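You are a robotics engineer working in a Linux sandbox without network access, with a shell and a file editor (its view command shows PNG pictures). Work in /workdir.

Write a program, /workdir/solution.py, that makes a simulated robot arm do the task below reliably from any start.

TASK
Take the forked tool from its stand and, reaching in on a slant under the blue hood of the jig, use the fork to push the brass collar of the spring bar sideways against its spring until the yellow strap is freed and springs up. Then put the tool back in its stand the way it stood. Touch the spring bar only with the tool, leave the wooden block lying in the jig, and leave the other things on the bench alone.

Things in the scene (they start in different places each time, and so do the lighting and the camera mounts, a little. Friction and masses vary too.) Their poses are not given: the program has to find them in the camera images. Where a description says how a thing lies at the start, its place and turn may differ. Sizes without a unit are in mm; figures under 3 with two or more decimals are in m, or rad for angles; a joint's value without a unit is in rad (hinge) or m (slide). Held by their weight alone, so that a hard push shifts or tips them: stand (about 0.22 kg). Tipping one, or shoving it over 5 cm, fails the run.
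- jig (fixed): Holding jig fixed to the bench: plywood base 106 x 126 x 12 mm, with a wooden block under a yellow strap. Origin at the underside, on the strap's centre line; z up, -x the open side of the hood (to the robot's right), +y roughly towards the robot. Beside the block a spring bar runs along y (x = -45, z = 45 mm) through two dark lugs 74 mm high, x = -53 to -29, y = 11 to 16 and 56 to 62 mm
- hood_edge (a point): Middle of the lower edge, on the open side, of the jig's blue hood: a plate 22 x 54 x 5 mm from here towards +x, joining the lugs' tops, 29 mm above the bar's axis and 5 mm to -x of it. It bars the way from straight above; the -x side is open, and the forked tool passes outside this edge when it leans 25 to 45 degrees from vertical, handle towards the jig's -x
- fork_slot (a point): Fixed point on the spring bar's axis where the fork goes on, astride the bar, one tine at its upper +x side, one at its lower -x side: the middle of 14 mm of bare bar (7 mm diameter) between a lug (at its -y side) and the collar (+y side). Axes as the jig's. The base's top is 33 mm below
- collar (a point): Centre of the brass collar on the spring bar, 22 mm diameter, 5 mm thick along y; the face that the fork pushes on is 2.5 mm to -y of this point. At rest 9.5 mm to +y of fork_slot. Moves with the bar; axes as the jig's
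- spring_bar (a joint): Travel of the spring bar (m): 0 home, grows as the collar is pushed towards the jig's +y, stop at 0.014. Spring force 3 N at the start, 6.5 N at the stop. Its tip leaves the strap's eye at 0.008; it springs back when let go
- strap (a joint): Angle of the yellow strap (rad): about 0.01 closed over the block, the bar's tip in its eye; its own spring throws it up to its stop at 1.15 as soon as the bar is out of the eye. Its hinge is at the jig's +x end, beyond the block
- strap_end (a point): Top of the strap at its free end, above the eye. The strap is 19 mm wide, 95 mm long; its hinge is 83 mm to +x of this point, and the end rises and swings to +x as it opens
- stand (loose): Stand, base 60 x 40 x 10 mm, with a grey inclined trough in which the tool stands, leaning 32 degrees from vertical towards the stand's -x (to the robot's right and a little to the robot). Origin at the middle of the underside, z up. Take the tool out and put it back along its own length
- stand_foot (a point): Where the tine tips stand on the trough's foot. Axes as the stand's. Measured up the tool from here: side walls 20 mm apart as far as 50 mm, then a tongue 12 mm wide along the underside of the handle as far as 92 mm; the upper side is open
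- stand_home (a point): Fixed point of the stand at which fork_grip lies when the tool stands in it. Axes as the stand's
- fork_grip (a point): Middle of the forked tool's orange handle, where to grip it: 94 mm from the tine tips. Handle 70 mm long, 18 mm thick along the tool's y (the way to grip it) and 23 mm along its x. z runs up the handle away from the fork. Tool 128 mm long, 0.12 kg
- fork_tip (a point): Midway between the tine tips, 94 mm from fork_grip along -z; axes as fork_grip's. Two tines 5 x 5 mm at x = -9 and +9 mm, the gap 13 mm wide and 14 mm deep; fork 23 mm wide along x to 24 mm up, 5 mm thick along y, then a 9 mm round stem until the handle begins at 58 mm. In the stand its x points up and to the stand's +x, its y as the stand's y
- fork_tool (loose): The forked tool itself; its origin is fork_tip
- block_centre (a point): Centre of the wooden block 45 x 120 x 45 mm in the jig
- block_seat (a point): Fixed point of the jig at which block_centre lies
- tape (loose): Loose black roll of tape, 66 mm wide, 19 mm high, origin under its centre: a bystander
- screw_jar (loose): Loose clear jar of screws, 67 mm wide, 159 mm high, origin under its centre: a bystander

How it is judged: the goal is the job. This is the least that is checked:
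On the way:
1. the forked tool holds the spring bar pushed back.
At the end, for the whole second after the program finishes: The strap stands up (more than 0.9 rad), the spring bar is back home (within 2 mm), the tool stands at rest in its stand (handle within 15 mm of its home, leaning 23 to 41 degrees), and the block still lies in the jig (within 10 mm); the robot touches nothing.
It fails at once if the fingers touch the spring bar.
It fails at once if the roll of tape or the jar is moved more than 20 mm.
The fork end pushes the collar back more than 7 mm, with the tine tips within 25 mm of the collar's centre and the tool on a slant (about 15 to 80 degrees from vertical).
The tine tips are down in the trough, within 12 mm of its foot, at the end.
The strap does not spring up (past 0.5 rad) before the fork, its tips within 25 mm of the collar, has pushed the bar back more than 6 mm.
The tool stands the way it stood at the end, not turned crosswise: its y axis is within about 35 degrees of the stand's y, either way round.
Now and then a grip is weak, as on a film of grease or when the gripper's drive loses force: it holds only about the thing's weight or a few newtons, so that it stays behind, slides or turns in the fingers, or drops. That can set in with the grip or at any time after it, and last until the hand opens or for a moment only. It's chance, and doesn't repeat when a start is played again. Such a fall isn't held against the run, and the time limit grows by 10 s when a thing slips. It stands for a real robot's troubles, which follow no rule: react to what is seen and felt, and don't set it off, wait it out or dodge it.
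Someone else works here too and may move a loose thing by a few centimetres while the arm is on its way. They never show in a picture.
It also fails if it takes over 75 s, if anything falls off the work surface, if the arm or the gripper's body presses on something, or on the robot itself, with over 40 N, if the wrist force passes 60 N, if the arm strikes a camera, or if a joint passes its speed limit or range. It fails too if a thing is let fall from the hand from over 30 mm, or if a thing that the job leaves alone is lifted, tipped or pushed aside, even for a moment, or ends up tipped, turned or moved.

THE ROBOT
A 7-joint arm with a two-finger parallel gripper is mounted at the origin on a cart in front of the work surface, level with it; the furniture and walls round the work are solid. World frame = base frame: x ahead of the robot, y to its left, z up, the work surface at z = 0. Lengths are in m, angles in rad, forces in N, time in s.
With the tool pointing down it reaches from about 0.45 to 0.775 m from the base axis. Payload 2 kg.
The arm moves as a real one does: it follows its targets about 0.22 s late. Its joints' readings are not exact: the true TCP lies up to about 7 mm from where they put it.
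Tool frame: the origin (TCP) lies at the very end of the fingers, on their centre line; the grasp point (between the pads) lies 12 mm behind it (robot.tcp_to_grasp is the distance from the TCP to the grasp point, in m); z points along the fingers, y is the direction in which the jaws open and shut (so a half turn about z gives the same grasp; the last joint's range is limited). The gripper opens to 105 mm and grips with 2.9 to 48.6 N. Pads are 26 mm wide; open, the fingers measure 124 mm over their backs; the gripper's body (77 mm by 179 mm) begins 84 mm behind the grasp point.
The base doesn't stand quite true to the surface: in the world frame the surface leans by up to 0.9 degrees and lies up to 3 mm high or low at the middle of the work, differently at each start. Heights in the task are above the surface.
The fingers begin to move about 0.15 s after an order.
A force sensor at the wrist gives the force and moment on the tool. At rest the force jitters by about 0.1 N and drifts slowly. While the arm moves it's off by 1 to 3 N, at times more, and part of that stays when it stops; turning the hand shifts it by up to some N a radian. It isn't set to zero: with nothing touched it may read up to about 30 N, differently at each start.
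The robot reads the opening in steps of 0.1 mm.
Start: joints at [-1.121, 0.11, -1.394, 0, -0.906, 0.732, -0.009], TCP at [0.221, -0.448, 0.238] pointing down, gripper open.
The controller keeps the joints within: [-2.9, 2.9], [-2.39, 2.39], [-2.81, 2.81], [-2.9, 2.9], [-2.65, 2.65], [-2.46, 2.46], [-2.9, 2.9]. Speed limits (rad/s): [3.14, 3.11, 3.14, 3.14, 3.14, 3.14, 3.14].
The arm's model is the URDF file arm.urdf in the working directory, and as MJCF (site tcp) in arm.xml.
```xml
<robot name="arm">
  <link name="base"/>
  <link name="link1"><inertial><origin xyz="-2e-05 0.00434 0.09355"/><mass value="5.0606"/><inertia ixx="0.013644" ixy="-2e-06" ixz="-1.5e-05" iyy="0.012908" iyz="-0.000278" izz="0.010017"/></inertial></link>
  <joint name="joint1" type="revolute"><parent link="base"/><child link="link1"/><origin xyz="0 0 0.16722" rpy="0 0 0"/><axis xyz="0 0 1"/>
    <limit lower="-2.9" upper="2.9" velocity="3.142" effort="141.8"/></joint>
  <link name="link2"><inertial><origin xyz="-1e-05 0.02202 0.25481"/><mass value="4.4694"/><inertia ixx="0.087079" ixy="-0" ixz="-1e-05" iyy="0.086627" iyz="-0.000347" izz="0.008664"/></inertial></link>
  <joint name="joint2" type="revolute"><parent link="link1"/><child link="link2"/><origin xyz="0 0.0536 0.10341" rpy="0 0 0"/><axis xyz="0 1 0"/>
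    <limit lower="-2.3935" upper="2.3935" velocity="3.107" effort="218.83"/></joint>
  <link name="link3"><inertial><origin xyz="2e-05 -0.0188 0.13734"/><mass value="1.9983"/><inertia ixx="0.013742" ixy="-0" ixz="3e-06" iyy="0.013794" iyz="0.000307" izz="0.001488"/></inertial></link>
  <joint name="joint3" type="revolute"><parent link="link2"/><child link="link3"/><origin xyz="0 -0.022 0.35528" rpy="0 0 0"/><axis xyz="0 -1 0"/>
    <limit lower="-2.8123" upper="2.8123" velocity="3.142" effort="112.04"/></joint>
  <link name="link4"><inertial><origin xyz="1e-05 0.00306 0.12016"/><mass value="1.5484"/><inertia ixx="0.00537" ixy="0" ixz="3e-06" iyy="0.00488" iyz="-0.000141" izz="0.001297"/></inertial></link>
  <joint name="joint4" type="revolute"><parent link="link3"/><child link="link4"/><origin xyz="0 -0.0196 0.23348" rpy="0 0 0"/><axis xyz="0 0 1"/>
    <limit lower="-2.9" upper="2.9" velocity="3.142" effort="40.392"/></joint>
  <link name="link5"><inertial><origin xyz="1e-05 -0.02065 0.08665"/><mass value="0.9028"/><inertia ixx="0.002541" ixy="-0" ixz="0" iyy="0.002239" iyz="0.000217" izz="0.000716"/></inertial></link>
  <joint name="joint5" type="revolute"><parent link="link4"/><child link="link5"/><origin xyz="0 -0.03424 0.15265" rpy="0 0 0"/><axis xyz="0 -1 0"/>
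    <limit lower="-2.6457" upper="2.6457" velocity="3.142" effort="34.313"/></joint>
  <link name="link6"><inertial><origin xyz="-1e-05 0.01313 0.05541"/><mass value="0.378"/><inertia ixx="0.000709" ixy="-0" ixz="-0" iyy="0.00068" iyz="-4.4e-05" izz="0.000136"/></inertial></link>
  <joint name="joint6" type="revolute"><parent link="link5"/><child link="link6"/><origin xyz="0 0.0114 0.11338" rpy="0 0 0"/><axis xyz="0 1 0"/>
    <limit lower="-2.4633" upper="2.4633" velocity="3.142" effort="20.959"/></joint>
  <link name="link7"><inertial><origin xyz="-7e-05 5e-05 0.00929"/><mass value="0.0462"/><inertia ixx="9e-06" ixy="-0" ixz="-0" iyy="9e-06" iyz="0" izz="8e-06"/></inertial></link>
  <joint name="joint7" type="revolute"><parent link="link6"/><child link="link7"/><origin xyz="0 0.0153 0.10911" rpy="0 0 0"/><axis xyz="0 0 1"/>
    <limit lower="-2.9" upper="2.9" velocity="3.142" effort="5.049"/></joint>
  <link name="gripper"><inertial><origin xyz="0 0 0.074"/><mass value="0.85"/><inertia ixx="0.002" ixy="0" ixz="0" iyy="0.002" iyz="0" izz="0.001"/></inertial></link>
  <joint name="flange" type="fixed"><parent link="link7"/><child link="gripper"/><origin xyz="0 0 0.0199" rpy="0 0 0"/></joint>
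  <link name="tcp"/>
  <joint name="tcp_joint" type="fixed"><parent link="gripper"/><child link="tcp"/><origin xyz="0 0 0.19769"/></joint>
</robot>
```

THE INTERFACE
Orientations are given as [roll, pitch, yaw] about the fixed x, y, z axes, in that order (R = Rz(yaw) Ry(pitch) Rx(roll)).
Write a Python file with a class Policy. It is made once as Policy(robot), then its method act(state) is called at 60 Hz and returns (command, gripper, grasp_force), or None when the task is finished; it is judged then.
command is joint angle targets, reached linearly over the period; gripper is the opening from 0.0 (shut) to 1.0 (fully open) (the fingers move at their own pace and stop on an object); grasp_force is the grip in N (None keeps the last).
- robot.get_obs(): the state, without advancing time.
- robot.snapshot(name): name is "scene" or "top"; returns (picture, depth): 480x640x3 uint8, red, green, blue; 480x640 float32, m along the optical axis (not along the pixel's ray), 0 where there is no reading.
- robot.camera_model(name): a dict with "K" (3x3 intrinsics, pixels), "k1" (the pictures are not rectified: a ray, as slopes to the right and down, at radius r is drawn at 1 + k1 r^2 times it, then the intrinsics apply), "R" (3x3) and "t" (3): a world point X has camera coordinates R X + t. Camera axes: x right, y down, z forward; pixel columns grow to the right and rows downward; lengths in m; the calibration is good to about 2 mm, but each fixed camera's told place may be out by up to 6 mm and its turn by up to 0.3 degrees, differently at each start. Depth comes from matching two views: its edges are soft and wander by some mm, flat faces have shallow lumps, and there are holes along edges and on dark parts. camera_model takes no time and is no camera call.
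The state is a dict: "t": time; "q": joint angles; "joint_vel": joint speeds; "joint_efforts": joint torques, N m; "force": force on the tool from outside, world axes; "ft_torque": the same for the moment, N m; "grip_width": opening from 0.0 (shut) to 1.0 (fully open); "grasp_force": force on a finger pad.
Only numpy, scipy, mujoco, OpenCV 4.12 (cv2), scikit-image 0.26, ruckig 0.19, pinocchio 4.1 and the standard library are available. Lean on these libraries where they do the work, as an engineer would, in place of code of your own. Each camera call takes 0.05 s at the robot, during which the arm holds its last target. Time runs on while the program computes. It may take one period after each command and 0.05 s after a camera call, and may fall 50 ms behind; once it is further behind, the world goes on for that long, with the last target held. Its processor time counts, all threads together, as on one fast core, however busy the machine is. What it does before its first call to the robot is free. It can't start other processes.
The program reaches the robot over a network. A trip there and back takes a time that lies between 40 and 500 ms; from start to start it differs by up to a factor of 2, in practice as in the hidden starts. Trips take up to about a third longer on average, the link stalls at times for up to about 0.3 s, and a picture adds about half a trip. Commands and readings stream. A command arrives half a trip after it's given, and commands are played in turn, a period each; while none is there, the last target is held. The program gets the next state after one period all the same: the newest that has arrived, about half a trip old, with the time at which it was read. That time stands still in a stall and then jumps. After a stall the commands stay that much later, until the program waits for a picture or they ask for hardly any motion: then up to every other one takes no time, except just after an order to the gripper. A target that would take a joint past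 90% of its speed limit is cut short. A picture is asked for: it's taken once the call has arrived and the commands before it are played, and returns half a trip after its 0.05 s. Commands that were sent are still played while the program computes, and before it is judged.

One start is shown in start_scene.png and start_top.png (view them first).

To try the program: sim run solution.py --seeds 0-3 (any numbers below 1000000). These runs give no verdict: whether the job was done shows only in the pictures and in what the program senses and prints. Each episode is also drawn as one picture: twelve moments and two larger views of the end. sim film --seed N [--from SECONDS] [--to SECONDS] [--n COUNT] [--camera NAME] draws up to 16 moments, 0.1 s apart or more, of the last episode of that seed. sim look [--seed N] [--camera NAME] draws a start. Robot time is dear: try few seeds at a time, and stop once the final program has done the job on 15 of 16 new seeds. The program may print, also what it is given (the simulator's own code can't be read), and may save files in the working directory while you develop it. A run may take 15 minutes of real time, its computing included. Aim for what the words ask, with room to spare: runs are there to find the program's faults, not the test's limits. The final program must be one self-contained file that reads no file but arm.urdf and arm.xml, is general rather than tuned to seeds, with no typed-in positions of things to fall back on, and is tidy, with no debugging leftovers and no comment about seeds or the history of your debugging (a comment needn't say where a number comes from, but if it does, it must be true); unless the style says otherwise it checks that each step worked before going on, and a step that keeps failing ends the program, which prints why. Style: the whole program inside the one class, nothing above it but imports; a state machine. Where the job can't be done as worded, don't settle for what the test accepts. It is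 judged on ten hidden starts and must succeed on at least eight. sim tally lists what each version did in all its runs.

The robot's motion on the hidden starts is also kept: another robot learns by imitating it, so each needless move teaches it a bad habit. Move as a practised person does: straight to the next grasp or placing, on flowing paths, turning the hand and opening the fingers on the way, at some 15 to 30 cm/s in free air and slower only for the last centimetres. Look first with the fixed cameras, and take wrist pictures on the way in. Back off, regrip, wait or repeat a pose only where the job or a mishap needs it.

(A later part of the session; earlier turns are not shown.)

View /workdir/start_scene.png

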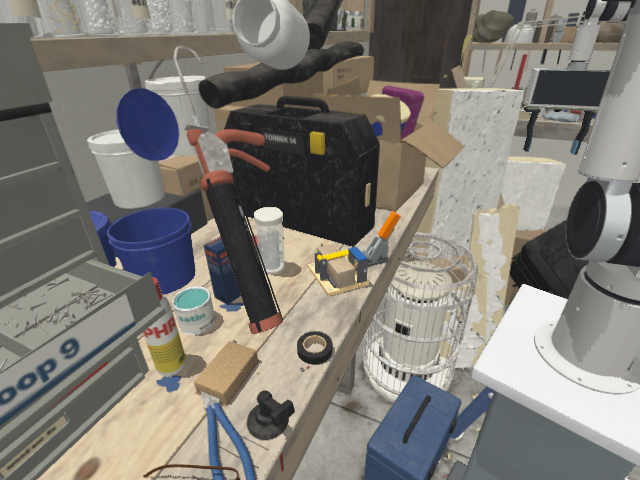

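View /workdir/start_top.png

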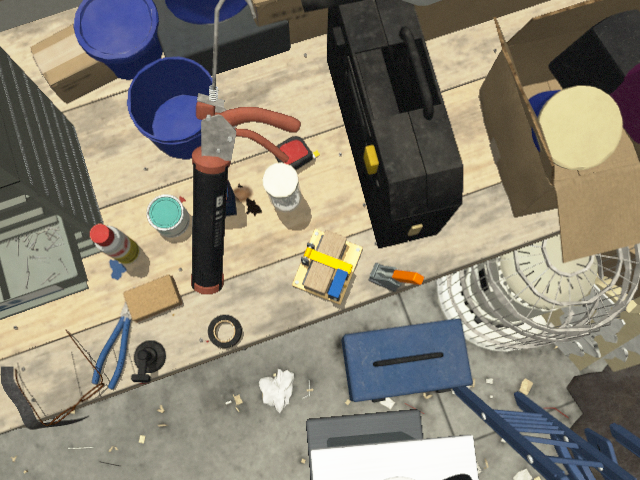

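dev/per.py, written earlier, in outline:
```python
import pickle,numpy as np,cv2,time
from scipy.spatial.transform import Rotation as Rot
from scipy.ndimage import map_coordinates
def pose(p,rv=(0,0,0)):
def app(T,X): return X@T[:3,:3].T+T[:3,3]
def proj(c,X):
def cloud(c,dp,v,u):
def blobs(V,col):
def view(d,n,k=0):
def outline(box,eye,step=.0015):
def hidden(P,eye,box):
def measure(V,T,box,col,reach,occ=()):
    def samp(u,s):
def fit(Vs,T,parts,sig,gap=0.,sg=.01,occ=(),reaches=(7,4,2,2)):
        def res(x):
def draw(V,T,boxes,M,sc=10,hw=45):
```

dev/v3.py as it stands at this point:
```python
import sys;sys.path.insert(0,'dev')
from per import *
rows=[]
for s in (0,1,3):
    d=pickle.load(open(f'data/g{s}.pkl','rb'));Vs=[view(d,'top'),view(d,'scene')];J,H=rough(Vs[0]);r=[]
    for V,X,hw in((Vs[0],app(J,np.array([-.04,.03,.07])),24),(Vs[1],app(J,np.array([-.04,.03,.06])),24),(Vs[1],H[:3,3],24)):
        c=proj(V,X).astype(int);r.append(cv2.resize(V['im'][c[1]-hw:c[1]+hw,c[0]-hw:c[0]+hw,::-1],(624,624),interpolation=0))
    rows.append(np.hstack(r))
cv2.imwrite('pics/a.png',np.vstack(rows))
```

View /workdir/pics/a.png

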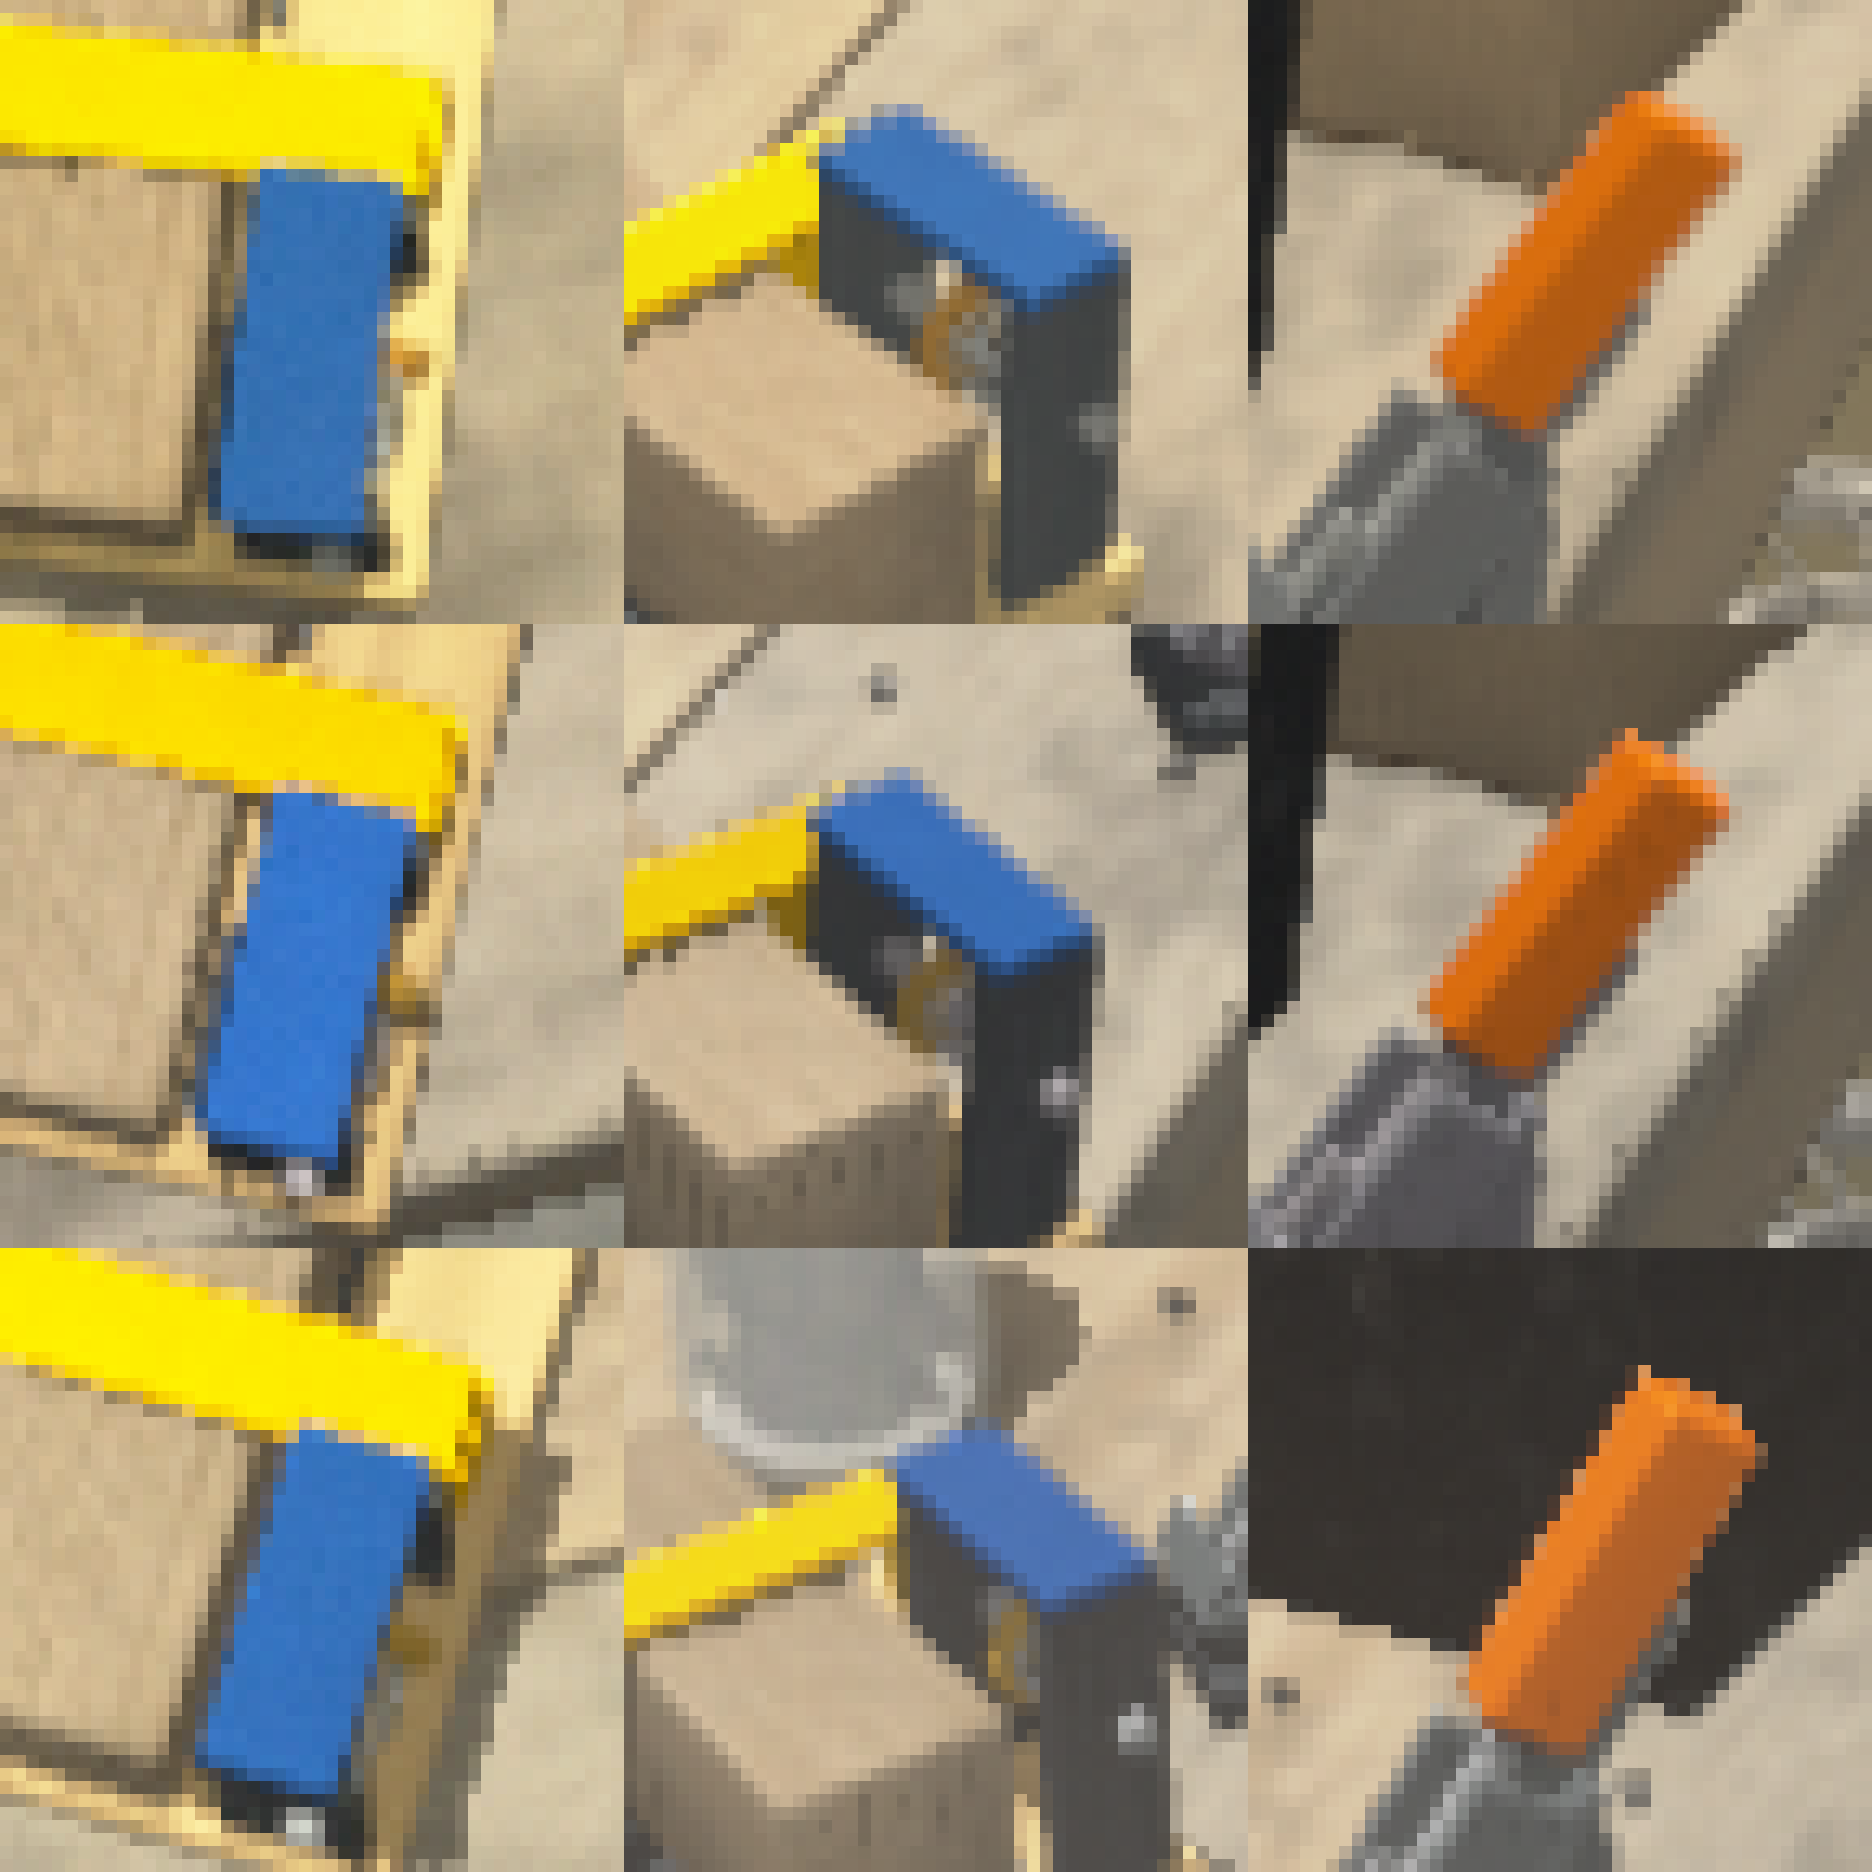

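```bash
cd /workdir; cat > dev/exp1.py <<'E'
import sys;sys.path.insert(0,'/workdir/dev')
from per import *
import mujoco,os
class Policy:
    def __init__(s,robot):
        s.m=mujoco.MjModel.from_xml_path('/workdir/arm.xml');s.d=mujoco.MjData(s.m)
        s.r=robot;s.st=robot.get_obs();s.q=s.st['q'].copy();s.g=1.;s.log=[];s.shots=[];s.gen=s.run()
    def fk(s,q):
        s.d.qpos[:]=q;mujoco.mj_kinematics(s.m,s.d);T=np.eye(4);T[:3,:3]=s.d.site_xmat[0].reshape(3,3);T[:3,3]=s.d.site_xpos[0];return T
    def ik(s,T,q):
        J=np.zeros((6,7))
        for i in range(3):
            C=s.fk(q);mujoco.mj_comPos(s.m,s.d);mujoco.mj_jacSite(s.m,s.d,J[:3],J[3:],0)
            e=np.r_[T[:3,3]-C[:3,3],Rot.from_matrix(T[:3,:3]@C[:3,:3].T).as_rotvec()]
            q=q+J.T@np.linalg.solve(J@J.T+1e-5*np.eye(6),e)
        return q
    def move(s,T,dur):
        A=s.fk(s.q);rv=Rot.from_matrix(T[:3,:3]@A[:3,:3].T).as_rotvec()
        for u in np.linspace(0,1,int(dur*60)):
            u=u*u*(3-2*u);C=pose([0,0,0],u*rv)@A;C[:3,3]=A[:3,3]*(1-u)+u*T[:3,3];s.q=s.ik(C,s.q);yield
        for _ in range(30):yield
    def shot(s):
        d={}
        for n in('top','scene'): d[n+'_m']=s.r.camera_model(n);d[n]=[s.r.snapshot(n)]
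        d['obs']=s.r.get_obs();d['T']=s.fk(d['obs']['q']);s.shots.append(d);return d
    def run(s):
        d=s.shot();Vs=[view(d,'top'),view(d,'scene')];J,H=rough(Vs[0])
        H,*_=fit(Vs,H,[(HANDLE,'orange')],[.02]*3+[.2]*3)
        yaw=np.arctan2(-H[1,2],-H[0,2]);H[:3,:3]=Rot.from_euler('xyz',[0,-np.radians(32),yaw]).as_matrix()
        G=H@pose([0,0,.075],[0,np.pi,0])
        if G[:3,1]@s.fk(s.q)[:3,1]<0:G=G@pose([0,0,0],[0,0,np.pi])
        print(s.fk(s.q).round(3),G.round(3))
        s.g=.5
        yield from s.move(pose([-.03,0,0])@G,2.)
        yield from s.move(G@pose([0,0,.02]),.7);s.shot();print(s.q)
        s.g=.18
        for _ in range(40):yield
        s.shot()
        s.g=.5
        yield from s.move(pose([-.04,.04,0.02])@G,1.);s.shot()
        i=0
        while os.path.exists(f'/workdir/data/e{i}.pkl'): i+=1
        pickle.dump((s.shots,s.log),open(f'/workdir/data/e{i}.pkl','wb'))
    def act(s,st):
        s.st=st
        try: next(s.gen)
        except StopIteration: return None
        s.log.append((st,s.q.copy(),s.g));return s.q,s.g,20.
E
sim run dev/exp1.py --seeds 1-2
cat > dev/v4.py <<'E'
import sys;sys.path.insert(0,'dev')
from per import *
rows=[]
for f,k in ((0,1),(0,2),(1,1),(1,3)):
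    d=pickle.load(open(f'data/e{f}.pkl','rb'))[0][k];Vs=[view(d,'top'),view(d,'scene')];r=[]
    for V in Vs:
        hw=60;c=proj(V,app(d['T'],np.array([0,0,-.04]))).astype(int);r.append(cv2.resize(V['im'][c[1]-hw:c[1]+hw,c[0]-hw:c[0]+hw,::-1],(840,840),interpolation=0))
    rows.append(np.vstack(r))
cv2.imwrite('pics/a.png',np.hstack(rows[:2]));cv2.imwrite('pics/b.png',np.hstack(rows[2:]))
E
python3 dev/v4.py
```

View /workdir/pics/a.png

View /workdir/pics/b.png

```text
seed 1: ran (10.36 s, 0.14 s of it while the program computed)
  peaks (forces smoothed over 0.04 s; joint_speed as a share of its limit): {'wrist_N': 0.62, 'joint_speed': 0.3}
  printed:
    [[-0.443  0.897 -0.001  0.221]
     [ 0.897  0.443  0.001 -0.448]
     [ 0.001  0.    -1.     0.238]
     [ 0.     0.     0.     1.   ]] [[ 0.487  0.818  0.305  0.437]
     [ 0.694 -0.575  0.434 -0.131]
     [ 0.53   0.    -0.848  0.161]
     [ 0.     0.     0.     1.   ]]
    [-0.77676366  0.04109015 -1.8140967   0.55755758 -0.9010122   0.51457688
      1.28126071]
seed 2: ran (10.35 s, 0.16 s of it while the program computed)
  peaks (forces smoothed over 0.04 s; joint_speed as a share of its limit): {'wrist_N': 0.74, 'joint_speed': 0.33}
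  printed:
    [[-0.443  0.897 -0.001  0.221]
     [ 0.897  0.443  0.001 -0.448]
     [ 0.001  0.    -1.     0.238]
     [ 0.     0.     0.     1.   ]] [[ 0.335  0.919  0.209  0.458]
     [ 0.779 -0.395  0.487  0.028]
     [ 0.53   0.    -0.848  0.149]
     [ 0.     0.     0.     1.   ]]
    [-0.42919712 -0.00744678 -1.89479571  0.57932627 -0.88670481  0.42920213
      1.37956428]
seed 1 drawn, picture: /workdir/pics/film_6_1.png
seed 2 drawn, picture: /workdir/pics/film_6_2.png
2 run
```

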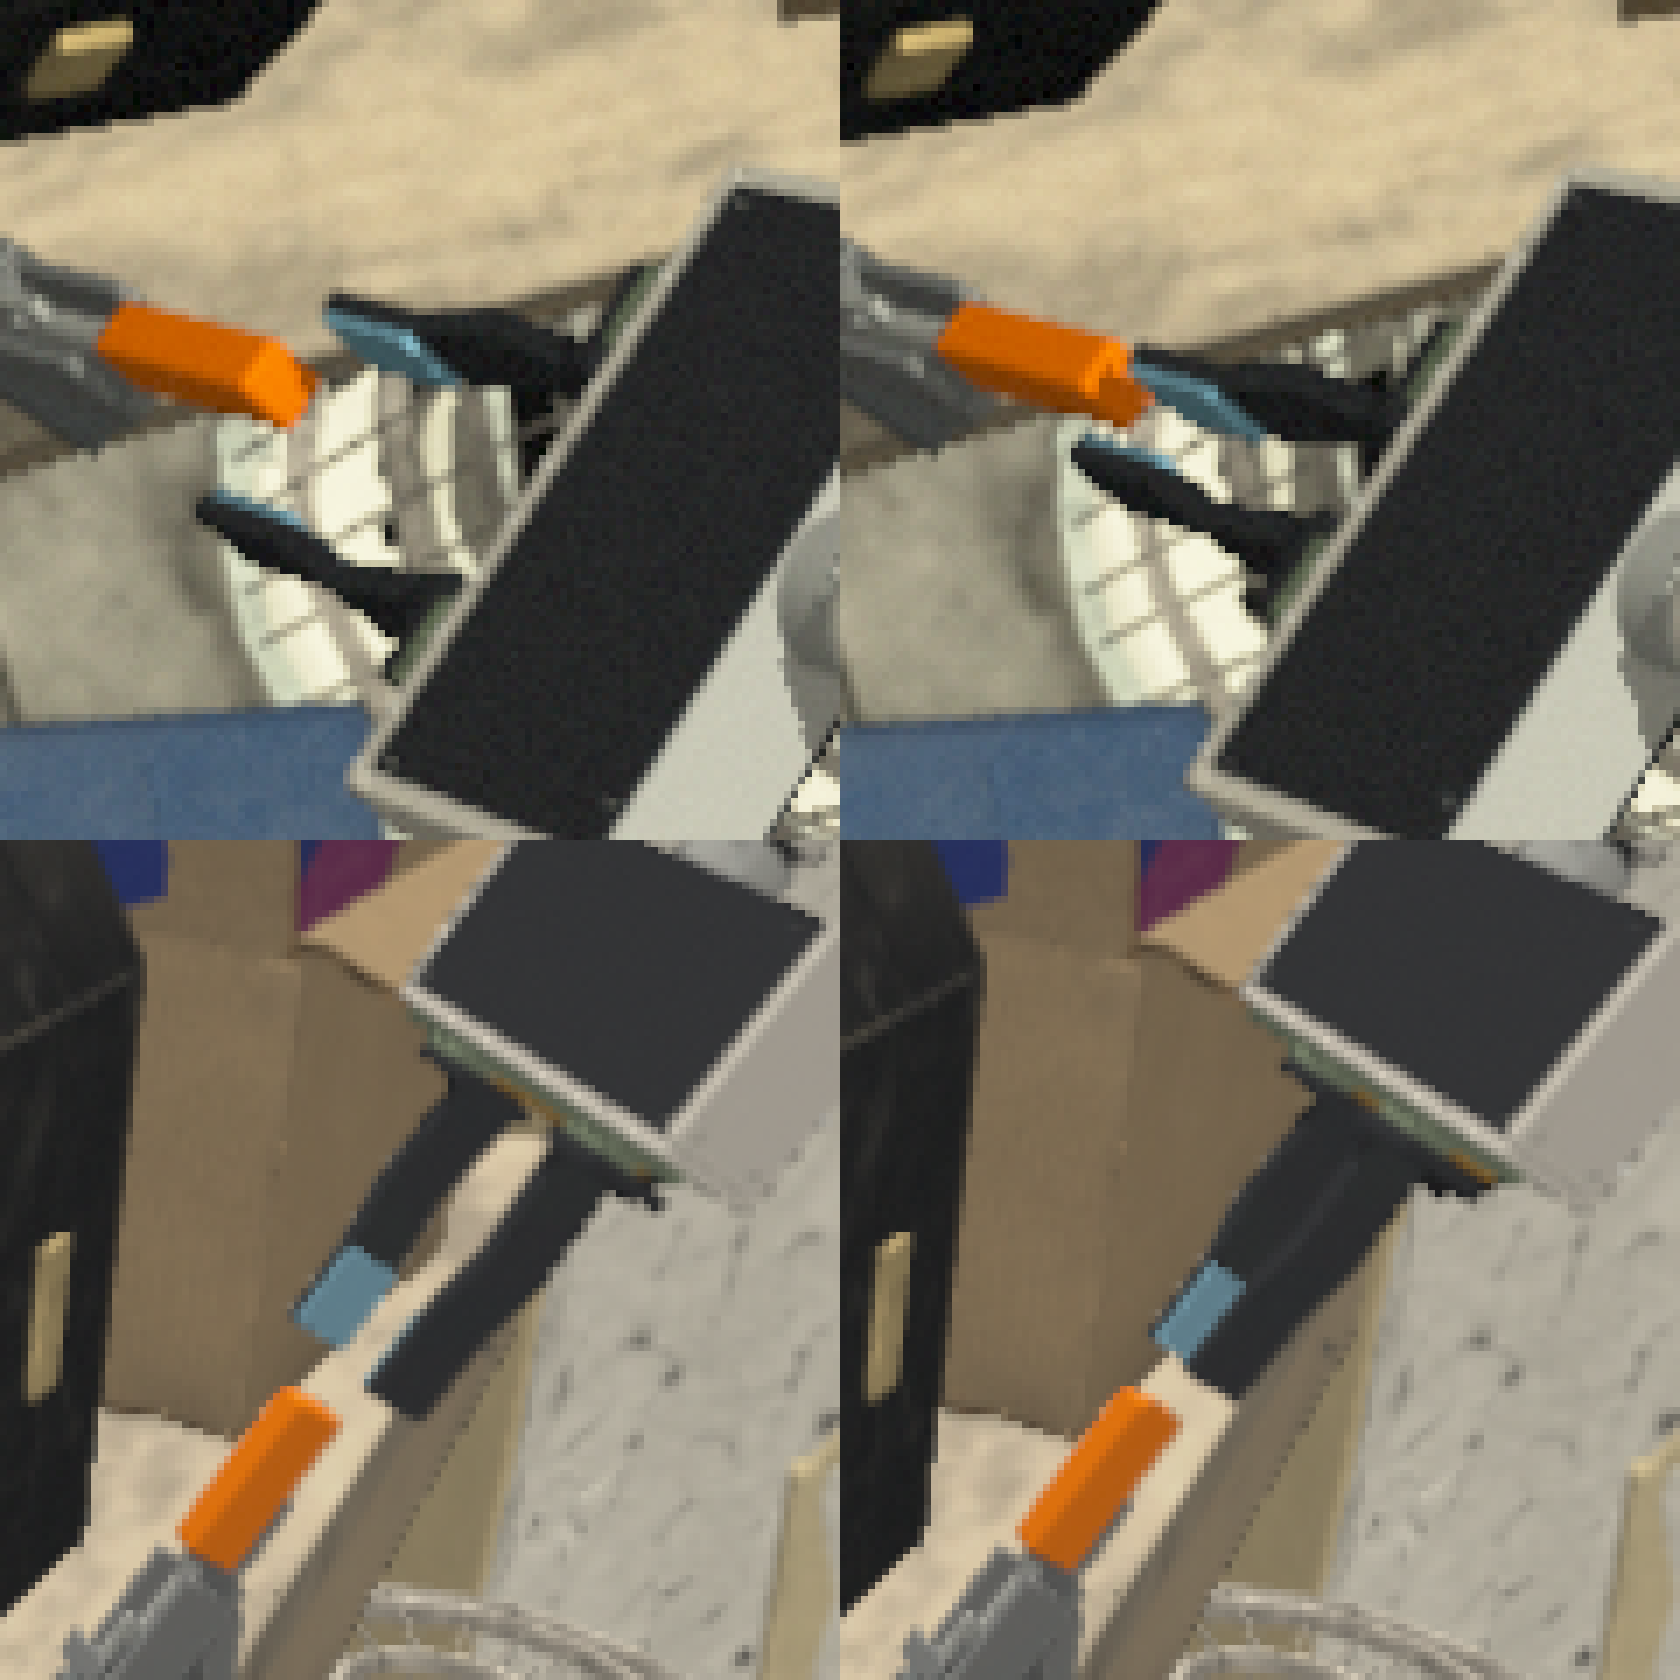

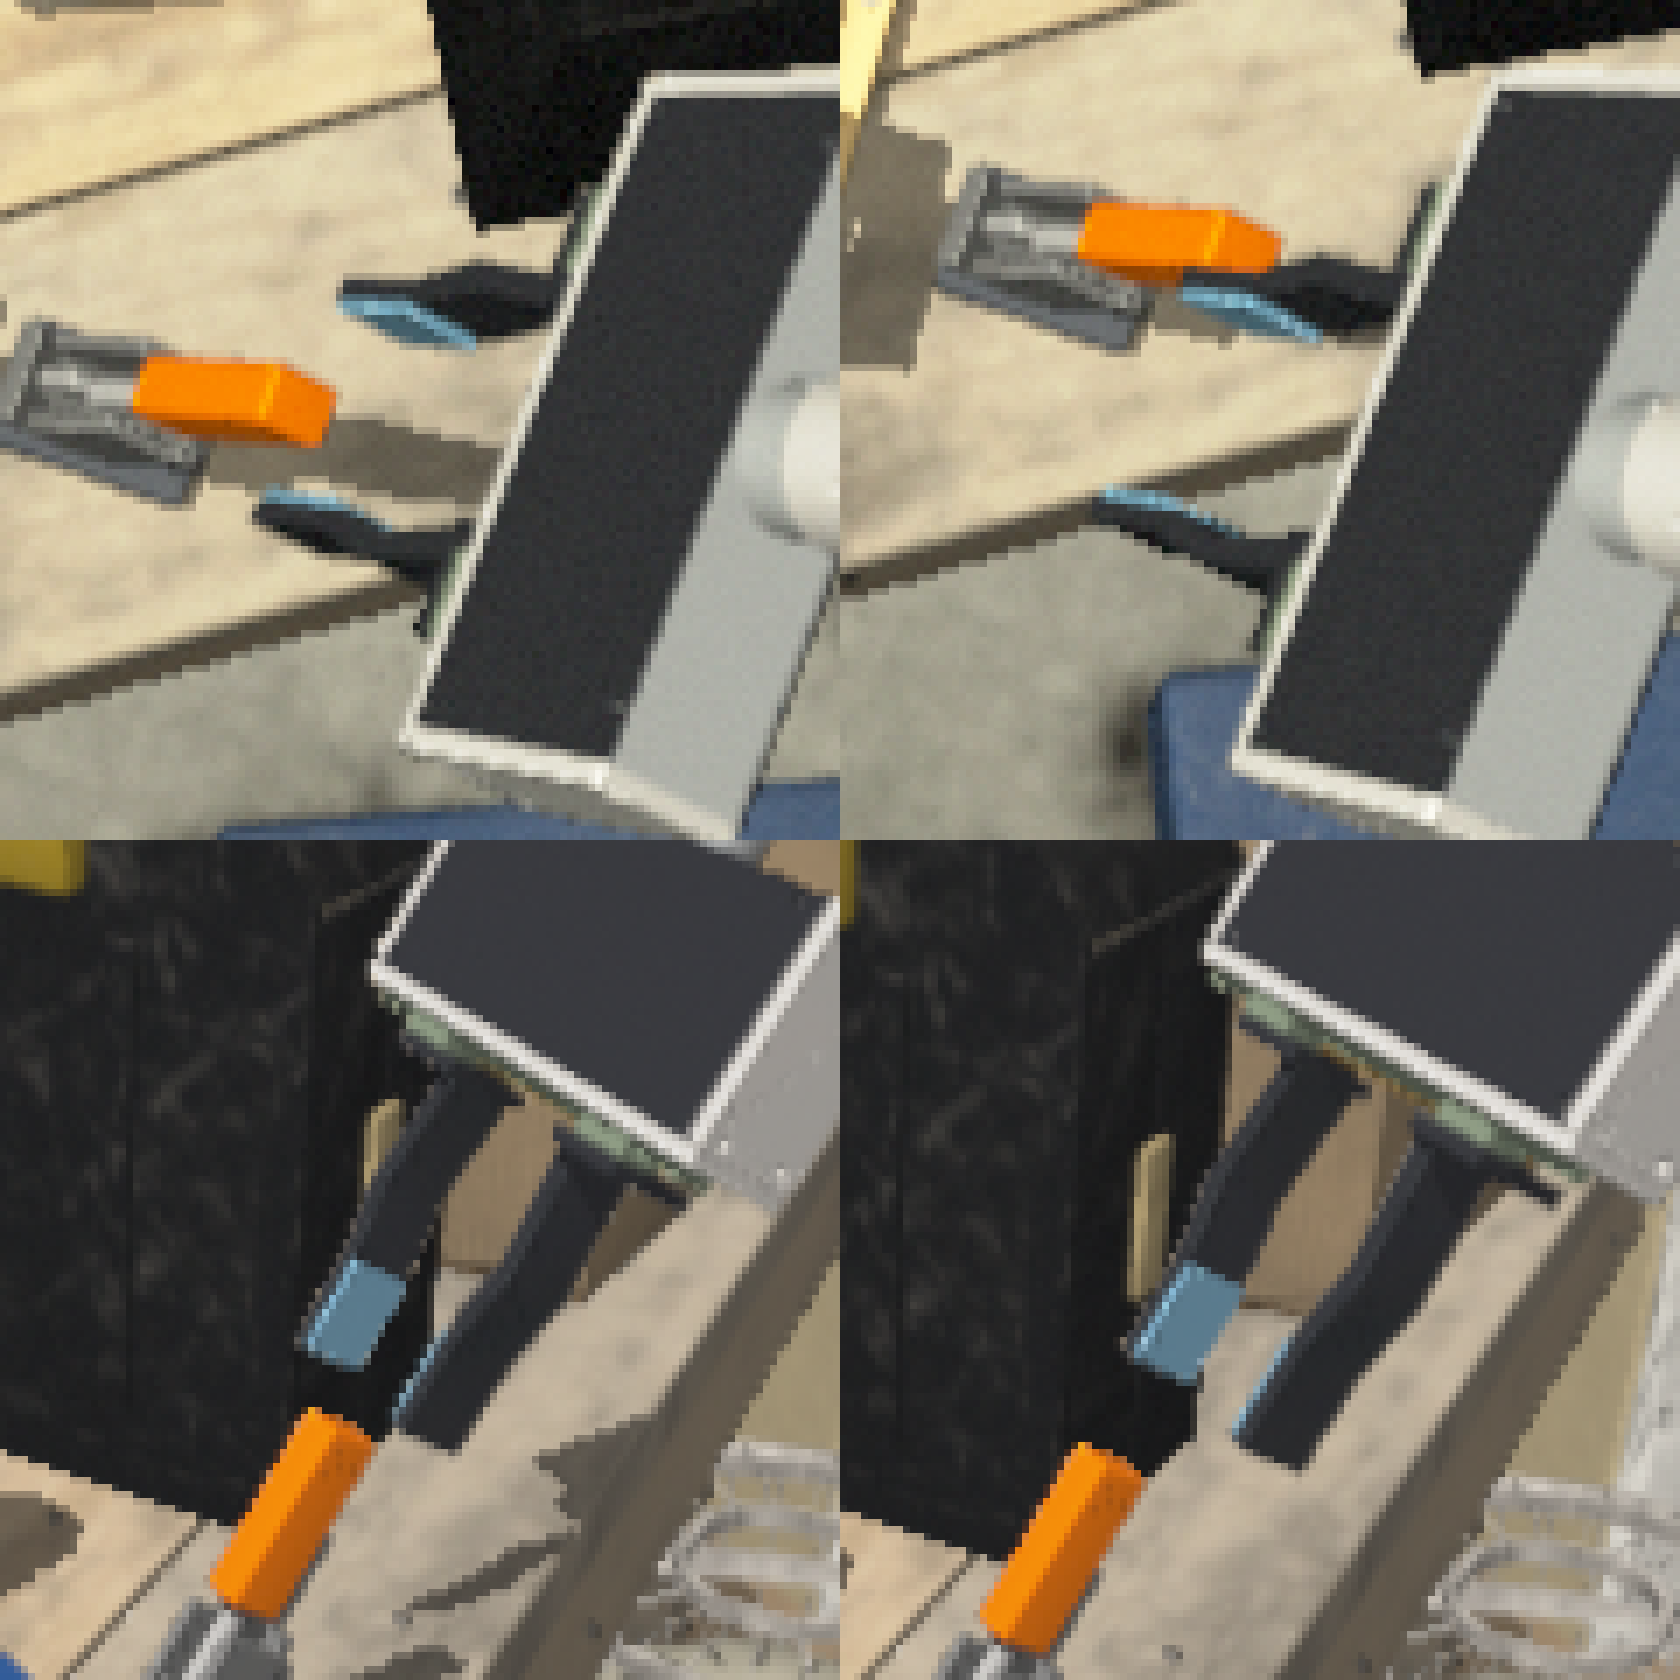

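```bash
cd /workdir; cat > dev/cal.py <<'E'
import sys;sys.path.insert(0,'/workdir/dev')
from per import *
from scipy.optimize import least_squares
COL['dark']=((0,0,0),(180,255,100));COL['pad']=((90,45,80),(108,170,255));COL['blue']=((101,110,110),(115,255,255))
def outl(box,eye,step=.0015):
    lo,hi=np.array(box[0])*1e-3,np.array(box[1])*1e-3;P,D,O=outline(box,eye,step)
    n=np.cross(D,P-eye);n/=np.linalg.norm(n,axis=1,keepdims=True);n*=np.sign((n*O).sum(1))[:,None]
    return P,D,n,O
def meas(V,T,box,rad,col,reach,occ=(),W=1.5):
    eye=app(np.linalg.inv(T),V['eye']);box=(np.array(box[0])+rad,np.array(box[1])-rad);P,D,N,O=outl(box,eye);P=P+N*rad*1e-3
    ok=np.ones(len(P),bool)
    for b in occ: ok&=~hidden(P,eye,b)
    u=proj(V,app(T,P));t=proj(V,app(T,P+D*1e-3))-u;n=t[:,::-1]*[1,-1];n/=np.linalg.norm(n,axis=1,keepdims=True)
    n*=np.sign(((proj(V,app(T,P+N*1e-3))-u)*n).sum(1))[:,None]
    def samp(u,s):
        g=(u[:,None]+s[None,:,None]*n[:,None]).astype(np.float32);return cv2.remap(V['im'],g,None,cv2.INTER_LINEAR)
    s=np.arange(-reach-1,reach+1.01,.5);m=cv2.inRange(cv2.cvtColor(samp(u,s),cv2.COLOR_RGB2HSV),*COL[col])>0
    e=m[:,:-3]&m[:,1:-2]&~m[:,2:-1]&~m[:,3:];sm=s[1:-2]+.25
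    c=np.where(e,abs(sm),99);i=c.argmin(1);ok&=c.min(1)<99;u=u+n*sm[i][:,None]
    for _ in range(2):
      s=np.arange(-W,W+.01,.25);p=samp(u,s).astype(float)
      if col in('orange','yellow'): p=p-CH*p.mean(2,keepdims=True)
      a=p[:,0];b=p[:,-1];al=np.clip(((p-b[:,None])*(a-b)[:,None]).sum(2)/(((a-b)**2).sum(1)[:,None]+1e-6),0,1)
      u=u+n*(al.sum(1)*.25-W-.125)[:,None]
    return P[ok],u[ok],n[ok],O[ok],N[ok]
CH=float(sys.argv[1]) if len(sys.argv)>1 else .6
def calib(items,partsf,p0,psig,sig,its=(7,4,2,2,2)):
    # items: (Vs,T,extra)
    p0=np.array(p0,float);p=p0.copy();X=np.zeros((len(items),7));sig=np.r_[sig,.02]
    for reach in its:
        M=[]
        for (Vs,T,ex),x in zip(items,X):
            c=T[:3,3];e=np.cross(Vs[0]['eye']-c,Vs[1]['eye']-c);e/=np.linalg.norm(e)
            parts=partsf(p,ex)
            M.append((e,parts,[[meas(V,pose(k*x[6]*e)@T@pose(x[:3],x[3:6]),b,rad,col,reach,occ) for b,rad,col,occ in parts] for V,k in zip(Vs,(.5,-.5))]))
        def res(z,split=False):
            p=z[:len(p0)];o=[]
            for (Vs,T,ex),x,(e,pa,m) in zip(items,z[len(p0):].reshape(-1,7),M):
                pb=partsf(p,ex);Tk=T@pose(x[:3],x[3:6])
                for V,k,mm in zip(Vs,(.5,-.5),m):
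                    for A,B,(P,u,n,O,N) in zip(pa,pb,mm):
                        dl=np.subtract(B[0][0],A[0][0])+(B[1]-A[1]);dh=np.subtract(B[0][1],A[0][1])-(B[1]-A[1])
                        P=P+1e-3*((O<0)*dl+(O>0)*dh+N*(B[1]-A[1]))
                        o.append(((proj(V,app(Tk,P)+k*x[6]*e)-u)*n).sum(1))
            if split:return o
            r=np.concatenate(o);c=.2*reach;r=np.sign(r)*c*np.sqrt(np.log1p((r/c)**2))
            return np.r_[r,(p-p0)/psig,(z[len(p0):].reshape(-1,7)/sig).ravel()]
        z=least_squares(res,np.r_[p,X.ravel()],x_scale=np.r_[np.ones(len(p)),np.full(X.size,1e-3)],max_nfev=8).x;p=z[:len(p)];X=z[len(p):].reshape(-1,7)
    print('p',p,'med',np.median(abs(np.concatenate(res(z,True)))))
    return p,X,[T@pose(x[:3],x[3:6]) for (_,T,_),x in zip(items,X)],M
if __name__=='__main__':
  np.set_printoptions(precision=2,suppress=True,linewidth=170)
  G=[pickle.load(open(f'data/g{s}.pkl','rb')) for s in range(4)];E=[pickle.load(open(f'data/e{s}.pkl','rb'))[0] for s in range(2)]
  VS=[[view(d,'top'),view(d,'scene')] for d in G];R=[rough(v[0]) for v in VS]
  def jp(p,ex):
      h=((-39-p[0],36.5-p[1],79),(-39+p[0],36.5+p[1],79))
      return [(h,0,'blue',()),(((-60,p[2],p[4]-p[5]),(28,p[3],p[4])),0,'yellow',(HOOD,((-53,10,0),(-28,63,79)),((-90,-20,0),(-48,20,70))))]
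  p,X,T,M=calib([(v,r[0],0) for v,r in zip(VS,R)],jp,[11,27,-9.5,9.5,68,3],3,[.02]*3+[.005,.005,.2])
  for t,x in zip(T,X):print(t[:3,3]*1e3,Rot.from_matrix(t[:3,:3]).as_euler('xyz',True),x[6]*1e3)
  def hp(p,ex): return [(((-p[0],-p[1],-p[2]),(p[0],p[1],p[2])),p[3],'orange',())]
  for ps in([.01,.01,.01,3],3):
    p,X,T,M=calib([(v,r[1],0) for v,r in zip(VS,R)],hp,[11.5,9,35,1],ps,[.02]*3+[.2]*3)
    for t,x in zip(T,X):print(t[:3,3]*1e3,Rot.from_matrix(t[:3,:3]).as_euler('xyz',True),x[6]*1e3)
  def gp(p,w):
      sg=1
      return [(((p[0],p[1],p[3]),(p[0],p[2],p[4])),0,'dark',()),(((-p[5],w/2,p[6]),(p[5],w/2+p[7],0)),0,'pad',()),(((p[5],-w/2-p[7],p[6]),(p[5],-w/2+p[8],0)),0,'pad',(((-20,-w/2-.5,-50),(20,-w/2+30,10)),))]
  it=[([view(d,'top'),view(d,'scene')],d['T'],d['obs']['grip_width']*105) for e in E for d in (e[1],e[3])]
  p,X,T,M=calib(it,gp,[38,-84,84,-172,-104,13,-36,3,0],[5,5,5,10,10,1,5,2,.01],[.02]*3+[.01]*3,(9,7,5,3,2,2))
  print(X*1e3)
  cv2.imwrite('pics/a.png',np.hstack([np.vstack([draw(V,pose(k*x[6]*m[0])@t,[q[0] for q in m[1]],[0,np.vstack([q[1] for q in mm])],6,75) for V,k,mm in zip(i[0],(.5,-.5),m[2])]) for i,t,x,m in zip(it[:3],T,X,M)]))
E
python3 dev/cal.py
```

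View /workdir/pics/a.png

```text
p [11.07 26.99 -9.57  9.09 64.42  1.24] med 0.10326359072995006
[482.73 213.82   1.97] [ 0.09  0.05 82.7 ] 1.5020575620123335
[478.74 148.75  -7.97] [-0.09  0.02 75.78] 4.807657876632887
[532.41 214.06 -12.55] [-0.09  0.01 72.98] -4.824828666497612
[567.4  195.56  -0.53] [ 0.02  0.05 73.69] -8.453629693907686
p [11.5   9.   35.    3.45] med 0.08799684188677294
[460.24 -98.23  97.37] [ -2.43 -31.23  61.08] 3.2757523079877235
[ 466.39 -103.51   91.  ] [ -3.23 -32.38  60.21] 4.078591602094714
[473.56  65.29  84.91] [ -2.29 -32.14  72.69] -5.126514147383255
[505.49  50.32  97.21] [ -2.32 -32.07  62.95] -8.800778277148058
p [10.8   8.08 34.54  0.85] med 0.08463190101716846
[460.22 -98.27  97.48] [ -0.06 -31.3   57.  ] 3.244771932557377
[ 466.37 -103.52   91.1 ] [ -0.92 -32.45  56.16] 4.035090080843276
[473.51  65.33  85.11] [  0.14 -32.55  68.76] -5.197376900551394
[505.51  50.3   97.19] [ -0.09 -32.18  59.26] -8.782877133706728
p [  23.09  -83.92   83.27 -195.7  -119.26   12.01  -32.71    3.36    0.  ] med 0.15420024858235432
[[  4.5  -11.     2.48  10.53  23.77   8.05   4.37]
 [  4.53 -10.5    3.44  10.35  24.37   7.1    4.12]
 [  2.41  -4.65   5.87   3.95  12.61   8.26 -10.17]
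 [ -2.86  -1.04   5.31   8.23  25.88  -1.16  -4.92]]
```

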